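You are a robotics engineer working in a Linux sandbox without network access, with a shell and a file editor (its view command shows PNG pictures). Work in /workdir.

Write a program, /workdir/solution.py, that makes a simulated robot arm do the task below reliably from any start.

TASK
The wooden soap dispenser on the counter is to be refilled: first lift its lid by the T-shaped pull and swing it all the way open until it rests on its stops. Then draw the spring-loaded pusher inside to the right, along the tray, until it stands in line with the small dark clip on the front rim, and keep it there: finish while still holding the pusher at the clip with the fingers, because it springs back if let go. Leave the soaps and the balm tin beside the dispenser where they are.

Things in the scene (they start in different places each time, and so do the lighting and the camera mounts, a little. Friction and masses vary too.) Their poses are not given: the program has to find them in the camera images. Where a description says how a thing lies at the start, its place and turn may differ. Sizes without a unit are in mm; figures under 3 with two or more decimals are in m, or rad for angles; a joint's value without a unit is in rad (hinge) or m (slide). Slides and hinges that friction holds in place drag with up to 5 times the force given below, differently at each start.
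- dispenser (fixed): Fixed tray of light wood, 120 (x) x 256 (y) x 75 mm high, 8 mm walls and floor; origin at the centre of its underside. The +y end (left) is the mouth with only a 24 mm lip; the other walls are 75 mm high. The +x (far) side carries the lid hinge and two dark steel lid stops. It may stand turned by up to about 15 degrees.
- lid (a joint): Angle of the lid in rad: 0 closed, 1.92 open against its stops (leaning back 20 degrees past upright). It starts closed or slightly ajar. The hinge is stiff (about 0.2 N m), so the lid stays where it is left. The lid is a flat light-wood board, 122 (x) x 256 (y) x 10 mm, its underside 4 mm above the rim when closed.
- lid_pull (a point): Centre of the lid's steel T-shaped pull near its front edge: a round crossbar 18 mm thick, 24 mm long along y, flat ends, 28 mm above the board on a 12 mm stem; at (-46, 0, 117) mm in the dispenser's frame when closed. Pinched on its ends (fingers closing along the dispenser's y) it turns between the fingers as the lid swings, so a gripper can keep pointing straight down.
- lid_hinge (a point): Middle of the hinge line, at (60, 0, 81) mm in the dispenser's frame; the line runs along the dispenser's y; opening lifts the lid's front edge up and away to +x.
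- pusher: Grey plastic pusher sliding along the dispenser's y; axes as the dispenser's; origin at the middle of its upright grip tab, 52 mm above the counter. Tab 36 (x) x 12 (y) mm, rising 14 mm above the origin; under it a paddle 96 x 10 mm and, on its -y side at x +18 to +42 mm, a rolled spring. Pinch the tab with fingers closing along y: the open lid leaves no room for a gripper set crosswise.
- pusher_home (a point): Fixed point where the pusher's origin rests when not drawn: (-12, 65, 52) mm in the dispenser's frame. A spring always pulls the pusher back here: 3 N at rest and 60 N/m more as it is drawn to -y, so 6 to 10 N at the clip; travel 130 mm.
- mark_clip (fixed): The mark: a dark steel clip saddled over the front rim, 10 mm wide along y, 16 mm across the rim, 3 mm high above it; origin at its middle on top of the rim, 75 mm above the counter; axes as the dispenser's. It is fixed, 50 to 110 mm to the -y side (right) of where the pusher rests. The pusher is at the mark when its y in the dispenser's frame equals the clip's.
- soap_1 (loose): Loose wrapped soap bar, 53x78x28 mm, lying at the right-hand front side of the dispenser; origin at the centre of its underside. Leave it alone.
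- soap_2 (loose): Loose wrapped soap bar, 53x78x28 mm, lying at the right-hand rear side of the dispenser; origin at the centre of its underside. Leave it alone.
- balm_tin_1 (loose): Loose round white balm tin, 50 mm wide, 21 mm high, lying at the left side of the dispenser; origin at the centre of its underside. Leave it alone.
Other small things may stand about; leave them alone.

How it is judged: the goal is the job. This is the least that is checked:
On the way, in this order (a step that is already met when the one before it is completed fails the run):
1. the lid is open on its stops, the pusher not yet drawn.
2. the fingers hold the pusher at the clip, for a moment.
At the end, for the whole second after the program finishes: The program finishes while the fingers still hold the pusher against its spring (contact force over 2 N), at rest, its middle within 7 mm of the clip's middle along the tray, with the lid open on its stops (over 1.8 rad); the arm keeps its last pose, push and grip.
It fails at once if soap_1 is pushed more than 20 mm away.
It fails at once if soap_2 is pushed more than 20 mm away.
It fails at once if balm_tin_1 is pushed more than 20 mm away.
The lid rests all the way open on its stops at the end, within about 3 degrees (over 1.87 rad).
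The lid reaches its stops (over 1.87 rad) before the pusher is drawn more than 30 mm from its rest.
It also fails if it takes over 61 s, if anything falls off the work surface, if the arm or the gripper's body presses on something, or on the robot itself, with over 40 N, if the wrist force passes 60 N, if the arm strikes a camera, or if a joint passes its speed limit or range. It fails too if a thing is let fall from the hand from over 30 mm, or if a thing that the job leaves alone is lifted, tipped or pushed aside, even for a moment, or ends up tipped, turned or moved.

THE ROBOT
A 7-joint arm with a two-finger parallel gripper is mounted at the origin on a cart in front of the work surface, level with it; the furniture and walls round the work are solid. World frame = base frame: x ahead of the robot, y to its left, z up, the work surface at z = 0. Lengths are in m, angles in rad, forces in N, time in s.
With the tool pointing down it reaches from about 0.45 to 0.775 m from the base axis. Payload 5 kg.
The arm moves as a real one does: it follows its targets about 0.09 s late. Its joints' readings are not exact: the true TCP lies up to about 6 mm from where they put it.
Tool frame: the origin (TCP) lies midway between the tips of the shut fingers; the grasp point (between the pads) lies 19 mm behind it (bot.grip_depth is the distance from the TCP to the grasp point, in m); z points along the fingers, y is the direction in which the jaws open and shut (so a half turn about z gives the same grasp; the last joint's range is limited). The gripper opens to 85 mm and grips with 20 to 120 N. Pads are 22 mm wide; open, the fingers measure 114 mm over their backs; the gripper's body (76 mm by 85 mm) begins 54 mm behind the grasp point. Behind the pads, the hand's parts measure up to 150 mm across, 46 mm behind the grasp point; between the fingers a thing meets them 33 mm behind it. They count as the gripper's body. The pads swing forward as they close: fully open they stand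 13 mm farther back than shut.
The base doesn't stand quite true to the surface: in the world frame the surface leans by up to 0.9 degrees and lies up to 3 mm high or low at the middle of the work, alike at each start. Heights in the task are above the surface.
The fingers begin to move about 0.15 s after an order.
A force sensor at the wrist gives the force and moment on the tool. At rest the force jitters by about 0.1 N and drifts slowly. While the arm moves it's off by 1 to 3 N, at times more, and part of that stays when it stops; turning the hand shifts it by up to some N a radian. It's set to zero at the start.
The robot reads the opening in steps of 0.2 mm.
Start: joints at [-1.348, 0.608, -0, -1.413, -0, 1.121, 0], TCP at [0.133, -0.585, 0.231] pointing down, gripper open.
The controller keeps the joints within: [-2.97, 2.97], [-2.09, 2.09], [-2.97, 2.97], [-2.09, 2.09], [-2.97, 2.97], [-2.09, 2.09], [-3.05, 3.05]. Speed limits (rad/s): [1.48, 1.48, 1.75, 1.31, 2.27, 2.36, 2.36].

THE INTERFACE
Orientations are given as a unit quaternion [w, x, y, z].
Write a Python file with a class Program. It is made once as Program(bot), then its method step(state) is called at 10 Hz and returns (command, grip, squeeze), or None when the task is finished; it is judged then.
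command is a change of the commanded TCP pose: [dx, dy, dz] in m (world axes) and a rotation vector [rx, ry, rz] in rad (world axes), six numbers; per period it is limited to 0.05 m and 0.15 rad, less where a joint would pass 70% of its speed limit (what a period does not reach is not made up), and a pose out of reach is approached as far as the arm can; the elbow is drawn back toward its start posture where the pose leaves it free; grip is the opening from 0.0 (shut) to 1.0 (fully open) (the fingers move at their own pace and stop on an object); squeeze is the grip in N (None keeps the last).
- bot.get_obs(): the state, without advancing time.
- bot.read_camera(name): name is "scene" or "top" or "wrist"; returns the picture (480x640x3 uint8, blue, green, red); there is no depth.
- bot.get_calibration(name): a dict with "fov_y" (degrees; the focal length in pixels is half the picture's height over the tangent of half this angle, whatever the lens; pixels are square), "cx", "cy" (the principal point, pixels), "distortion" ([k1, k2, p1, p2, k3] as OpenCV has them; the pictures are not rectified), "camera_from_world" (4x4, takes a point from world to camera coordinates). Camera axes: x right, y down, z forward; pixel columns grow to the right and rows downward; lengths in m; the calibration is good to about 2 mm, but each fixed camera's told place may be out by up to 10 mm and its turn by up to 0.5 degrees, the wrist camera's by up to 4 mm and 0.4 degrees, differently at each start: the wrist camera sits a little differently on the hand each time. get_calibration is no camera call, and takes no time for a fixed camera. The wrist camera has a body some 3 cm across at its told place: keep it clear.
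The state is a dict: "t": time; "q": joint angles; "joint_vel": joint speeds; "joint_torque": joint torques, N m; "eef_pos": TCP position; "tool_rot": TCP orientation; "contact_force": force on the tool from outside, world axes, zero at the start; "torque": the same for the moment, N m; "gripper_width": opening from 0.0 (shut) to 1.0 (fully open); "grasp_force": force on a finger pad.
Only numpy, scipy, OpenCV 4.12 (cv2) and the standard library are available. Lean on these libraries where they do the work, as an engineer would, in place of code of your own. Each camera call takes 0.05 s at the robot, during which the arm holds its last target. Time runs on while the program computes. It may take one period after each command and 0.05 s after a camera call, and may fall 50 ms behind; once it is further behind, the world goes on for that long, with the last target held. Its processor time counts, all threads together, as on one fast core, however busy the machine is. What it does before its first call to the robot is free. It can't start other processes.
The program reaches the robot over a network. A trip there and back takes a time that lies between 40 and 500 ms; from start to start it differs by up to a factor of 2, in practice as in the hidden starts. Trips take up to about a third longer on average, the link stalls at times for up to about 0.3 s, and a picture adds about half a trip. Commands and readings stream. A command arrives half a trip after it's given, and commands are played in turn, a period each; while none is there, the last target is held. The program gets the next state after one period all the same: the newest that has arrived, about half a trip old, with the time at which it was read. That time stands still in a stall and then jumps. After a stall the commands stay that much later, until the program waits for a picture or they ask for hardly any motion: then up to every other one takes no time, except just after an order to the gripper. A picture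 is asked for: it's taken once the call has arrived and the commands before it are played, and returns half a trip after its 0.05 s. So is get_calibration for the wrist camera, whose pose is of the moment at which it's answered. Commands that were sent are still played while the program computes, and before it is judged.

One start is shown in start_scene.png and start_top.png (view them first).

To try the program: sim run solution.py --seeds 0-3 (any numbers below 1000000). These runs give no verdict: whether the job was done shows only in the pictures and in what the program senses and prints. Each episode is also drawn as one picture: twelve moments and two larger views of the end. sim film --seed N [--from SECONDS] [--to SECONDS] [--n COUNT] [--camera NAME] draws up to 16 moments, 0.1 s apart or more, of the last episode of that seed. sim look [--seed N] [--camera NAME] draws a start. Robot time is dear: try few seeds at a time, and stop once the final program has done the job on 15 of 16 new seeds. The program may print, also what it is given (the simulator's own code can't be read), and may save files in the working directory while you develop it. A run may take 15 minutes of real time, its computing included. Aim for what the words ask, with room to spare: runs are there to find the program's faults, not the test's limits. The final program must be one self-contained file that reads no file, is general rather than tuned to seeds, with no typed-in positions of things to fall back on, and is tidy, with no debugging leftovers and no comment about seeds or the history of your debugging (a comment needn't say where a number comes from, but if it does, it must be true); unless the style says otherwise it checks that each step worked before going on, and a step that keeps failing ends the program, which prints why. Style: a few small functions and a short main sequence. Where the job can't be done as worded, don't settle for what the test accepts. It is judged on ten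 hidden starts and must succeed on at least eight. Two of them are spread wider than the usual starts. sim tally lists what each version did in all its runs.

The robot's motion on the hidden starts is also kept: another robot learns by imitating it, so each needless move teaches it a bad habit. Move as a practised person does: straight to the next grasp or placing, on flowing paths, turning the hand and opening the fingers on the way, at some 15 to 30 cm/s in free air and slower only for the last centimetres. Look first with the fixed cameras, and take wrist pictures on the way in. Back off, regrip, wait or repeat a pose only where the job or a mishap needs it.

View /workdir/start_scene.png

View /workdir/start_top.png

```bash
cd /workdir; ls -la; sim --help; sim run --help; sim look --help; sim film --help; nproc; python3 -c "import cv2,scipy;print(cv2.__version__,scipy.__version__)"
```

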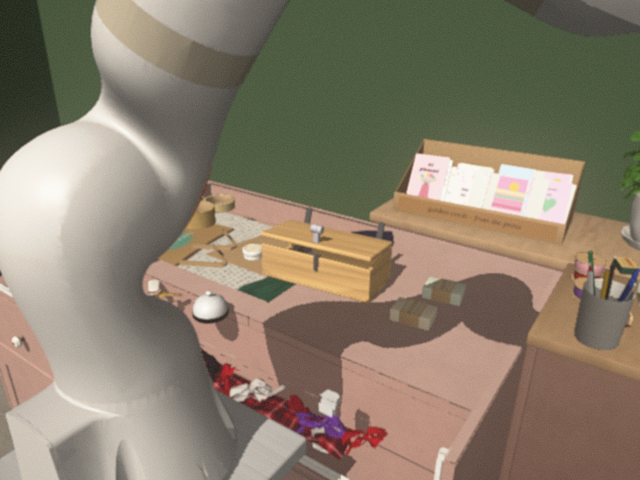

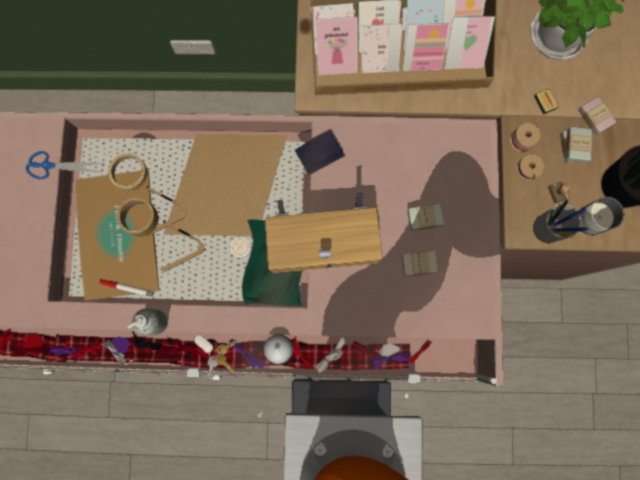

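```text
total 820
drwxr-xr-x  3 agent agent   4096 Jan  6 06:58 .
drwxr-xr-x 23 root  root    4096 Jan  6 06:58 ..
drwxr-xr-x  2 agent agent   4096 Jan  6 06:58 pics
-rw-r--r--  1 agent agent 497043 Jan  1  1970 start_scene.png
-rw-r--r--  1 agent agent 327409 Jan  1  1970 start_top.png
usage: sim [-h] {run,look,film,tally} ...

positional arguments:
  {run,look,film,tally}

options:
  -h, --help            show this help message and exit
usage: sim run [-h] [--seeds SEEDS] [--film] program

positional arguments:
  program

options:
  -h, --help     show this help message and exit
  --seeds SEEDS
  --film
usage: sim look [-h] [--seed SEED] [--camera CAMERA]

options:
  -h, --help       show this help message and exit
  --seed SEED
  --camera CAMERA
usage: sim film [-h] [--seed SEED] [--from START] [--to STOP] [--n N]
                [--camera CAMERA]

options:
  -h, --help       show this help message and exit
  --seed SEED
  --from START
  --to STOP
  --n N
  --camera CAMERA
4
4.12.0 1.16.1
```

```bash
cd /workdir; mkdir -p d; cat > grab.py <<'E'
import numpy as np, cv2, pickle, time, os
class Program:
    def __init__(s,bot):
        s.bot=bot
        d={}
        for n in ("top","scene","wrist"):
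            d[n]=(bot.read_camera(n),bot.get_calibration(n))
        d['obs']=bot.get_obs()
        print(d['obs'],bot.grip_depth,[ (n,d[n][1]) for n in ("top","scene","wrist")])
        pickle.dump(d,open('/workdir/d/g_%d.pkl'%time.time_ns(),'wb'))
    def step(s,st): return None
E
sim run grab.py --seeds 0-1; ls d pics; sim look --seed 2 --camera top; sim tally
```

```text
seed 0: ran (1.86 s)
  peaks (forces smoothed over 0.04 s; joint_speed as a share of its limit): {'wrist_N': 0.03, 'joint_speed': 0.0}
  printed:
    {'t': 0.525, 'q': array([-1.34799958e+00,  6.07800940e-01,  1.25919626e-06, -1.41319878e+00,
           -1.08259778e-06,  1.12060157e+00, -1.05626585e-06]), 'joint_vel': array([ 0.00134325, -0.00102964, -0.00018855,  0.00290149,  0.00024044,
            0.00028285, -0.00023829]), 'joint_torque': array([ 2.79458159e-01, -5.85602879e+01, -3.71754990e-01,  2.38201766e+01,
           -6.38929218e-01,  1.33454841e-02,  1.79389343e-02]), 'eef_pos': array([ 0.13257253, -0.58515777,  0.23132097]), 'tool_rot': array([-2.59570823e-06,  7.81332389e-01, -6.24115132e-01, -3.45437688e-06]), 'contact_force': array([-0.00459029, -0.03563195, -0.20429316]), 'torque': array([-0.02115291, -0.01305273,  0.01394047]), 'grasp_force': 0.0, 'gripper_width': 1.0009953161592504} 0.0187 [('top', {'fov_y': 44.319493059319356, 'cx': 311.0562673992581, 'cy': 241.32325485859312, 'distortion': array([-0.05209427,  0.        ,  0.        ,  0.        ,  0.        ]), 'camera_from_world': array([[-1.96194855e-04, -9.99990861e-01,  4.27077641e-03,
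             1.12161414e-01],
           [-9.90894538e-01, -3.80611444e-04, -1.34639775e-01,
             5.53990114e-01],
           [ 1.34640170e-01, -4.25830465e-03, -9.90885408e-01,
             1.34916326e+00],
           [ 0.00000000e+00,  0.00000000e+00,  0.00000000e+00,
             1.00000000e+00]])}), ('scene', {'fov_y': 48.41719256307028, 'cx': 315.60407469703114, 'cy': 237.67809604292395, 'distortion': array([-0.02689085,  0.        ,  0.        ,  0.        ,  0.        ]), 'camera_from_world': array([[ 0.5648741 , -0.8245024 , -0.03336246, -0.22414337],
           [-0.3529134 , -0.2048425 , -0.91295766,  0.29708952],
           [ 0.74590173,  0.52748019, -0.40668817,  0.70523279],
           [ 0.        ,  0.        ,  0.        ,  1.        ]])}), ('wrist', {'fov_y': 56.567980175163264, 'cx': 319.232996810574, 'cy': 235.46785671343358, 'distortion': array([-0.04079892,  0.        ,  0.        ,  0.        ,  0.        ]), 'camera_from_world': array([[-9.75009271e-01, -2.22163317e-01,  6.17569114e-04,
            -4.24568623e-03],
           [-2.13278343e-01,  9.36786814e-01,  2.77385676e-01,
             5.39729338e-01],
           [-6.22034525e-02,  2.70321891e-01, -9.60758453e-01,
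             5.45876201e-01],
           [ 0.00000000e+00,  0.00000000e+00,  0.00000000e+00,
             1.00000000e+00]])})]
seed 1: ran (1.87 s)
  peaks (forces smoothed over 0.04 s; joint_speed as a share of its limit): {'wrist_N': 0.03, 'joint_speed': 0.0}
  printed:
    {'t': 0.5417, 'q': array([-1.34799881e+00,  6.07800648e-01, -1.78657838e-06, -1.41319933e+00,
            3.06845196e-06,  1.12059922e+00,  1.23098853e-06]), 'joint_vel': array([ 0.00026726, -0.00050741, -0.0024058 , -0.00159126, -0.00348781,
            0.00112846, -0.00218549]), 'joint_torque': array([ 2.73822210e-01, -5.85717133e+01, -3.77000522e-01,  2.38173836e+01,
           -6.32021148e-01,  2.58115309e-03, -6.66956692e-04]), 'eef_pos': array([ 0.13257249, -0.58515828,  0.23132095]), 'tool_rot': array([-2.72162130e-06,  7.81330570e-01, -6.24117410e-01, -2.01125825e-06]), 'contact_force': array([ 0.12956131,  0.24517663, -0.06269811]), 'torque': array([ 0.00171833,  0.00453317, -0.00261889]), 'grasp_force': 0.0, 'gripper_width': 1.0009953161592504} 0.0187 [('top', {'fov_y': 44.319493059319356, 'cx': 311.0562673992581, 'cy': 241.32325485859312, 'distortion': array([-0.05209427,  0.        ,  0.        ,  0.        ,  0.        ]), 'camera_from_world': array([[-0.01903653, -0.99980901,  0.00442165,  0.10958363],
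           [-0.9936847 ,  0.01843042, -0.11068441,  0.51314937],
           [ 0.11058178, -0.00650077, -0.99384577,  1.35539005],
           [ 0.        ,  0.        ,  0.        ,  1.        ]])}), ('scene', {'fov_y': 48.41719256307028, 'cx': 315.60407469703114, 'cy': 237.67809604292395, 'distortion': array([-0.02689085,  0.        ,  0.        ,  0.        ,  0.        ]), 'camera_from_world': array([[ 0.57393834, -0.81888168, -0.0052507 , -0.22843196],
           [-0.33361581, -0.22795958, -0.91473216,  0.30153646],
           [ 0.74786046,  0.52675157, -0.40402662,  0.67978116],
           [ 0.        ,  0.        ,  0.        ,  1.        ]])}), ('wrist', {'fov_y': 56.567980175163264, 'cx': 319.232996810574, 'cy': 235.46785671343358, 'distortion': array([-0.04079892,  0.        ,  0.        ,  0.        ,  0.        ]), 'camera_from_world': array([[-9.75009238e-01, -2.22163464e-01,  6.17545196e-04,
            -4.24896978e-03],
           [-2.13278489e-01,  9.36786777e-01,  2.77385689e-01,
             5.39729477e-01],
           [-6.22034737e-02,  2.70321901e-01, -9.60758449e-01,
             5.45874284e-01],
           [ 0.00000000e+00,  0.00000000e+00,  0.00000000e+00,
             1.00000000e+00]])})]
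2 run
d:
g_1799218787490050702.pkl
g_1799218787772083018.pkl

pics:
picture: /workdir/pics/look_1.png
version 1, grab.py: 2 runs, on seeds 0-1; peak wrist force 0 N, highest fall 0 mm, largest shift of a thing to be left alone 0 mm
The program as it stands hasn't run.
```

```bash
cd /workdir; for s in 3 4 5 6 7 8; do sim look --seed $s --camera top; done; for s in 3 4 5 6 7 8; do sim look --seed $s --camera scene; done; sim look --seed 3 --camera wrist; ls pics; python3 -c "
import cv2,glob
print([cv2.imread(f).shape for f in glob.glob('pics/*')])"
```

View /workdir/pics/look_1.png

```text
picture: /workdir/pics/look_2.png
picture: /workdir/pics/look_3.png
picture: /workdir/pics/look_4.png
picture: /workdir/pics/look_5.png
picture: /workdir/pics/look_6.png
picture: /workdir/pics/look_7.png
picture: /workdir/pics/look_8.png
picture: /workdir/pics/look_9.png
picture: /workdir/pics/look_10.png
picture: /workdir/pics/look_11.png
picture: /workdir/pics/look_12.png
picture: /workdir/pics/look_13.png
picture: /workdir/pics/look_14.png
look_1.png
look_10.png
look_11.png
look_12.png
look_13.png
look_14.png
look_2.png
look_3.png
look_4.png
look_5.png
look_6.png
look_7.png
look_8.png
look_9.png
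[(480, 640, 3), (480, 640, 3), (480, 640, 3), (480, 640, 3), (480, 640, 3), (480, 640, 3), (480, 640, 3), (480, 640, 3), (480, 640, 3), (480, 640, 3), (480, 640, 3), (480, 640, 3), (480, 640, 3), (480, 640, 3)]
```

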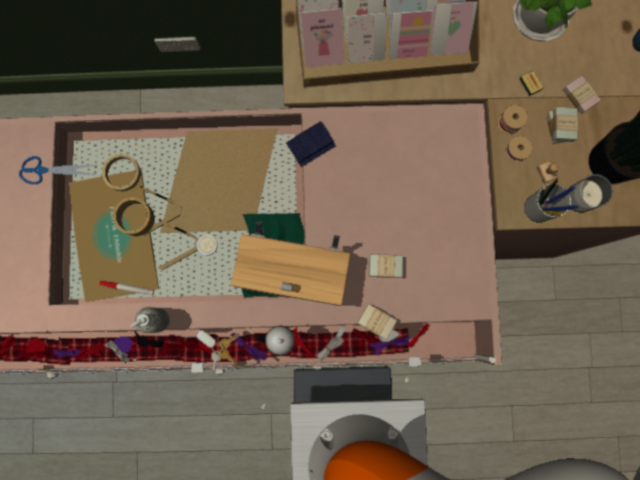

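```bash
cd /workdir; python3 -c "
import cv2,numpy as np
I=lambda i:cv2.imread('pics/look_%d.png'%i)
T=[cv2.resize(I(i)[130:370,170:490],None,fx=2,fy=2,interpolation=cv2.INTER_CUBIC) for i in range(2,8)]
cv2.imwrite('d/t.png',np.vstack([np.hstack(T[:3]),np.hstack(T[3:])]))
T=[cv2.resize(I(i)[150:390,170:490],None,fx=2,fy=2,interpolation=cv2.INTER_CUBIC) for i in range(8,14)]
cv2.imwrite('d/s.png',np.vstack([np.hstack(T[:3]),np.hstack(T[3:])]))
"
```

View /workdir/d/t.png

View /workdir/d/s.png

View /workdir/pics/look_14.png

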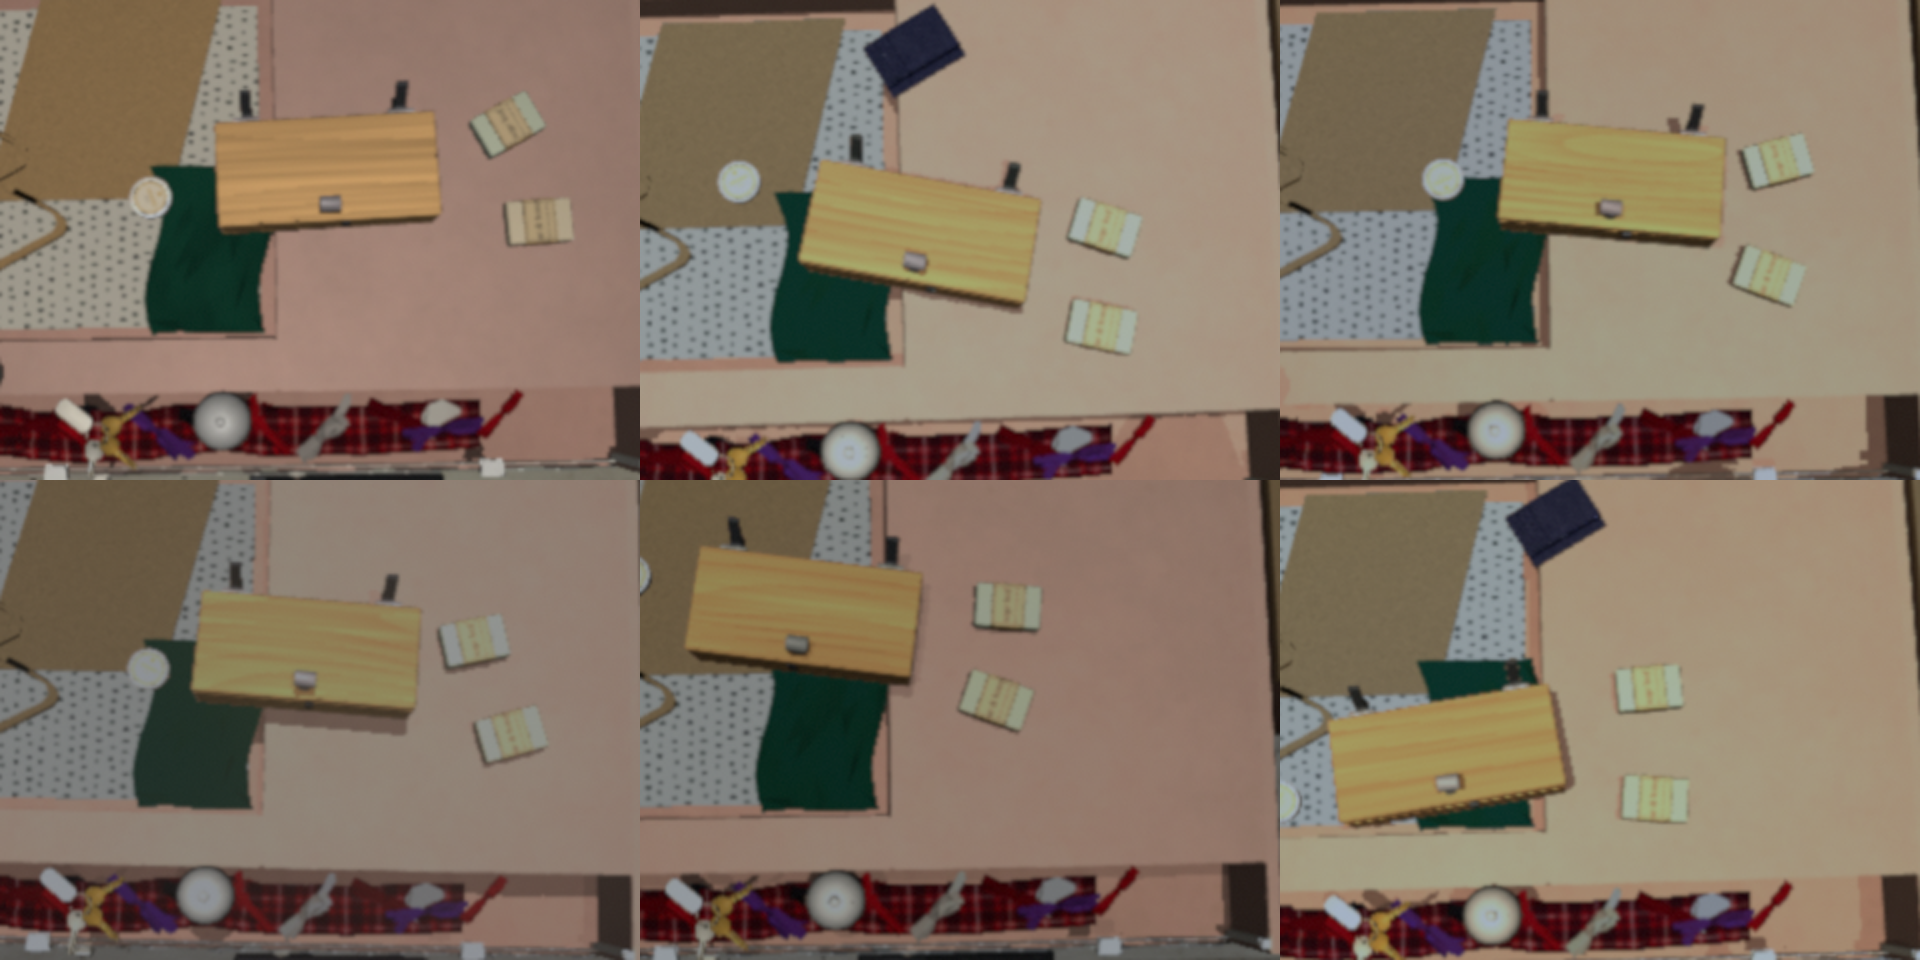

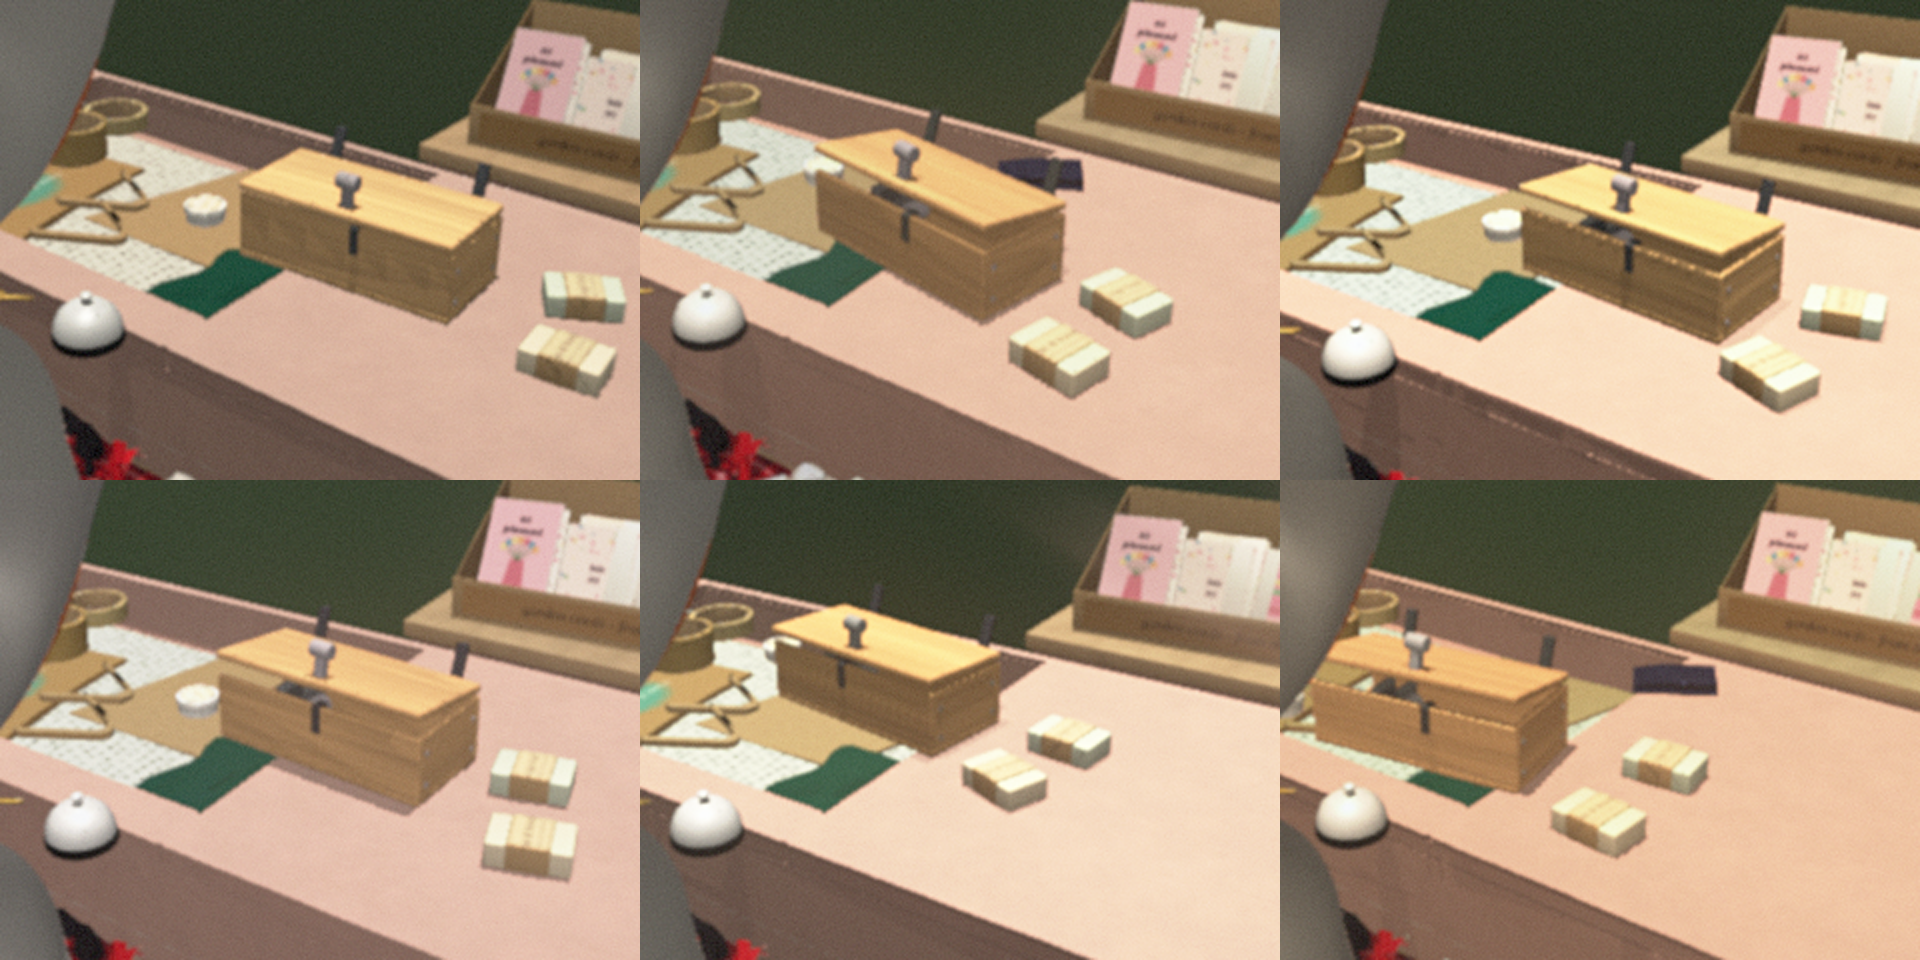

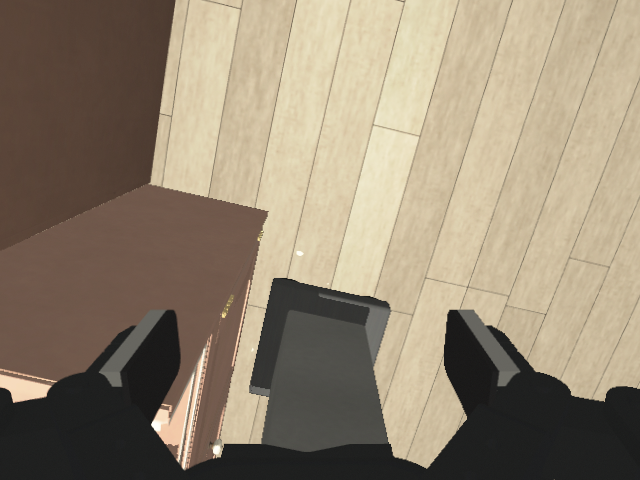

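```bash
cd /workdir; for s in $(seq 10 39); do sim look --seed $s --camera top >/dev/null; done; cat > coarse.py <<'E'
import numpy as np, cv2, pickle, glob, time
from scipy.spatial.transform import Rotation as Rot
class View:
    def __init__(s, img, cal, T=None):
        s.img=img; f=240/np.tan(np.radians(cal['fov_y'])/2)
        s.K=np.array([[f,0,cal['cx']],[0,f,cal['cy']],[0,0,1]]); s.dist=np.array(cal['distortion'],float)
        s.T=np.array(cal['camera_from_world']) if T is None else T
    def project(s,P):
        P=np.asarray(P,float).reshape(-1,3)@s.T[:3,:3].T+s.T[:3,3]
        return cv2.projectPoints(P,np.zeros(3),np.zeros(3),s.K,s.dist)[0][:,0]
def find(v):
    c=0.003
    flat=cv2.undistort(v.img,v.K,v.dist)
    lab=cv2.cvtColor(flat.astype(np.float32)/255,cv2.COLOR_BGR2Lab)
    wood=lab[...,2]/np.sqrt(lab[...,0]+10)
    best=(-9,)
    n=300
    for yaw in np.radians(np.arange(-30,31,2.)):
        G=np.eye(4)[:,[0,1,3]].copy(); R=Rot.from_euler('z',yaw).as_matrix()
        G[:3,:2]=R[:,:2]*c; G[:3,2]=np.array([0.6,0,0.1])-R@[n*c/2,n*c/2,0]
        w=cv2.warpPerspective(wood,v.K@v.T[:3]@G,(n,n),flags=cv2.INTER_LINEAR|cv2.WARP_INVERSE_MAP,borderMode=cv2.BORDER_REPLICATE)
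        hx,hy=20,43
        along=cv2.blur(w,(3,2*hy-5)); across=cv2.blur(w,(2*hx-5,3))
        sides=[np.roll(along,s*(hx-2),1)-np.roll(along,s*(hx+3),1) for s in (1,-1)]+[np.roll(across,s*(hy-2),0)-np.roll(across,s*(hy+2),0) for s in (1,-1)]
        score=np.mean(sides,0)+np.min(sides,0)+0.5*cv2.blur(w,(2*hx-3,2*hy-3))
        _,m,_,(i,j)=cv2.minMaxLoc(score)
        if m>best[0]: best=(m,(G@[i,j,1])[:2],yaw,np.array(sides)[:,j,i])
    return best
if __name__=='__main__':
    d=pickle.load(open(sorted(glob.glob('d/g_*'))[0],'rb'))
    T=[]
    for i in list(range(1,8))+list(range(15,45)):
        v=View(cv2.imread('pics/look_%d.png'%i),d['top'][1]); t=time.time(); b=find(v); print(i,np.round(b[0],2),b[1].round(3),round(np.degrees(b[2])),b[3].round(2),round(time.time()-t,3))
        P=np.array([[-.061,-.128,.1],[.061,-.128,.1],[.061,.128,.1],[-.061,.128,.1]])@Rot.from_euler('z',b[2]).as_matrix().T+[*b[1],0]
        im=v.img.copy(); cv2.polylines(im,[v.project(P).round().astype(np.int32)],True,(255,0,0)); T.append(im[140:350,170:470])
    cv2.imwrite('d/t.png',np.vstack([np.hstack(T[k:k+6]) for k in range(1,37,6)]))
E
python3 coarse.py
```

View /workdir/d/t.png

```text
1 6.46 [0.483 0.159] -8 [2.39 2.7  2.21 2.09] 0.317
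2 5.98 [0.605 0.063] 4 [2.13 2.46 2.03 1.99] 0.129
3 6.56 [0.535 0.115] -10 [2.35 2.78 2.15 3.07] 0.13
4 5.76 [0.595 0.057] -4 [1.9  2.45 1.81 2.21] 0.131
5 4.91 [0.606 0.087] -4 [1.55 2.14 1.82 1.71] 0.133
6 5.13 [0.65  0.247] -8 [1.96 2.47 2.23 1.29] 0.128
7 6.89 [0.487 0.245] 10 [2.4  3.79 2.13 2.94] 0.139
15 5.46 [0.57  0.022] -8 [2.03 2.44 1.53 1.76] 0.134
16 7.2 [0.457 0.122] -14 [2.58 2.71 2.6  2.77] 0.128
17 4.36 [0.605 0.185] -10 [2.14 2.39 1.26 0.89] 0.126
18 6.18 [0.502 0.187] -4 [2.21 2.52 2.06 2.18] 0.129
19 5.82 [ 0.626 -0.007] 12 [1.7  2.57 2.05 2.43] 0.137
20 4.75 [0.604 0.235] -12 [2.5  2.26 1.85 1.1 ] 0.127
21 6.67 [0.525 0.126] -4 [2.64 2.88 2.07 2.84] 0.133
22 4.48 [0.664 0.103] -2 [1.54 2.07 1.48 1.  ] 0.132
23 4.87 [0.622 0.057] -10 [1.58 2.28 1.42 1.36] 0.137
24 3.84 [0.586 0.208] -12 [2.28 1.92 0.71 0.64] 0.13
25 5.6 [0.565 0.137] 2 [2.16 2.49 1.75 2.01] 0.133
26 5.34 [0.476 0.136] -14 [2.11 2.23 1.65 1.8 ] 0.135
27 5.69 [0.545 0.017] 4 [1.92 2.2  1.8  2.28] 0.128
28 5.35 [0.649 0.037] -14 [1.67 2.38 1.55 1.86] 0.126
29 5.64 [0.633 0.096] 0 [1.76 2.8  2.23 1.72] 0.123
30 5.49 [0.52  0.042] -6 [2.12 2.23 1.97 1.6 ] 0.128
31 5.91 [0.517 0.028] 8 [2.14 2.52 1.84 2.39] 0.126
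32 5.42 [0.617 0.104] -6 [1.76 2.64 1.64 1.71] 0.12
33 6.81 [0.452 0.263] -14 [2.42 3.02 2.34 2.87] 0.122
34 4.77 [0.547 0.214] -6 [2.05 1.97 1.28 1.27] 0.127
35 5.46 [ 0.51  -0.006] 0 [2.28 2.43 1.57 2.03] 0.142
36 5.68 [0.597 0.135] 0 [1.65 2.86 1.6  2.16] 0.149
37 4.79 [0.581 0.239] -4 [2.45 2.17 1.53 1.3 ] 0.138
38 4.94 [0.606 0.084] -4 [1.94 2.63 1.77 1.26] 0.14
39 5.64 [0.46  0.239] 6 [1.79 2.77 1.71 2.04] 0.15
40 4.95 [0.605 0.041] 14 [1.49 1.76 1.49 2.16] 0.137
41 5.96 [0.516 0.015] -2 [1.91 2.14 1.83 2.84] 0.132
42 5.96 [0.595 0.018] 6 [2.03 2.24 1.93 2.4 ] 0.126
43 5.84 [0.564 0.003] 4 [1.92 2.14 1.94 2.66] 0.133
44 5.57 [0.606 0.174] -4 [2.56 2.9  1.54 1.7 ] 0.131
```

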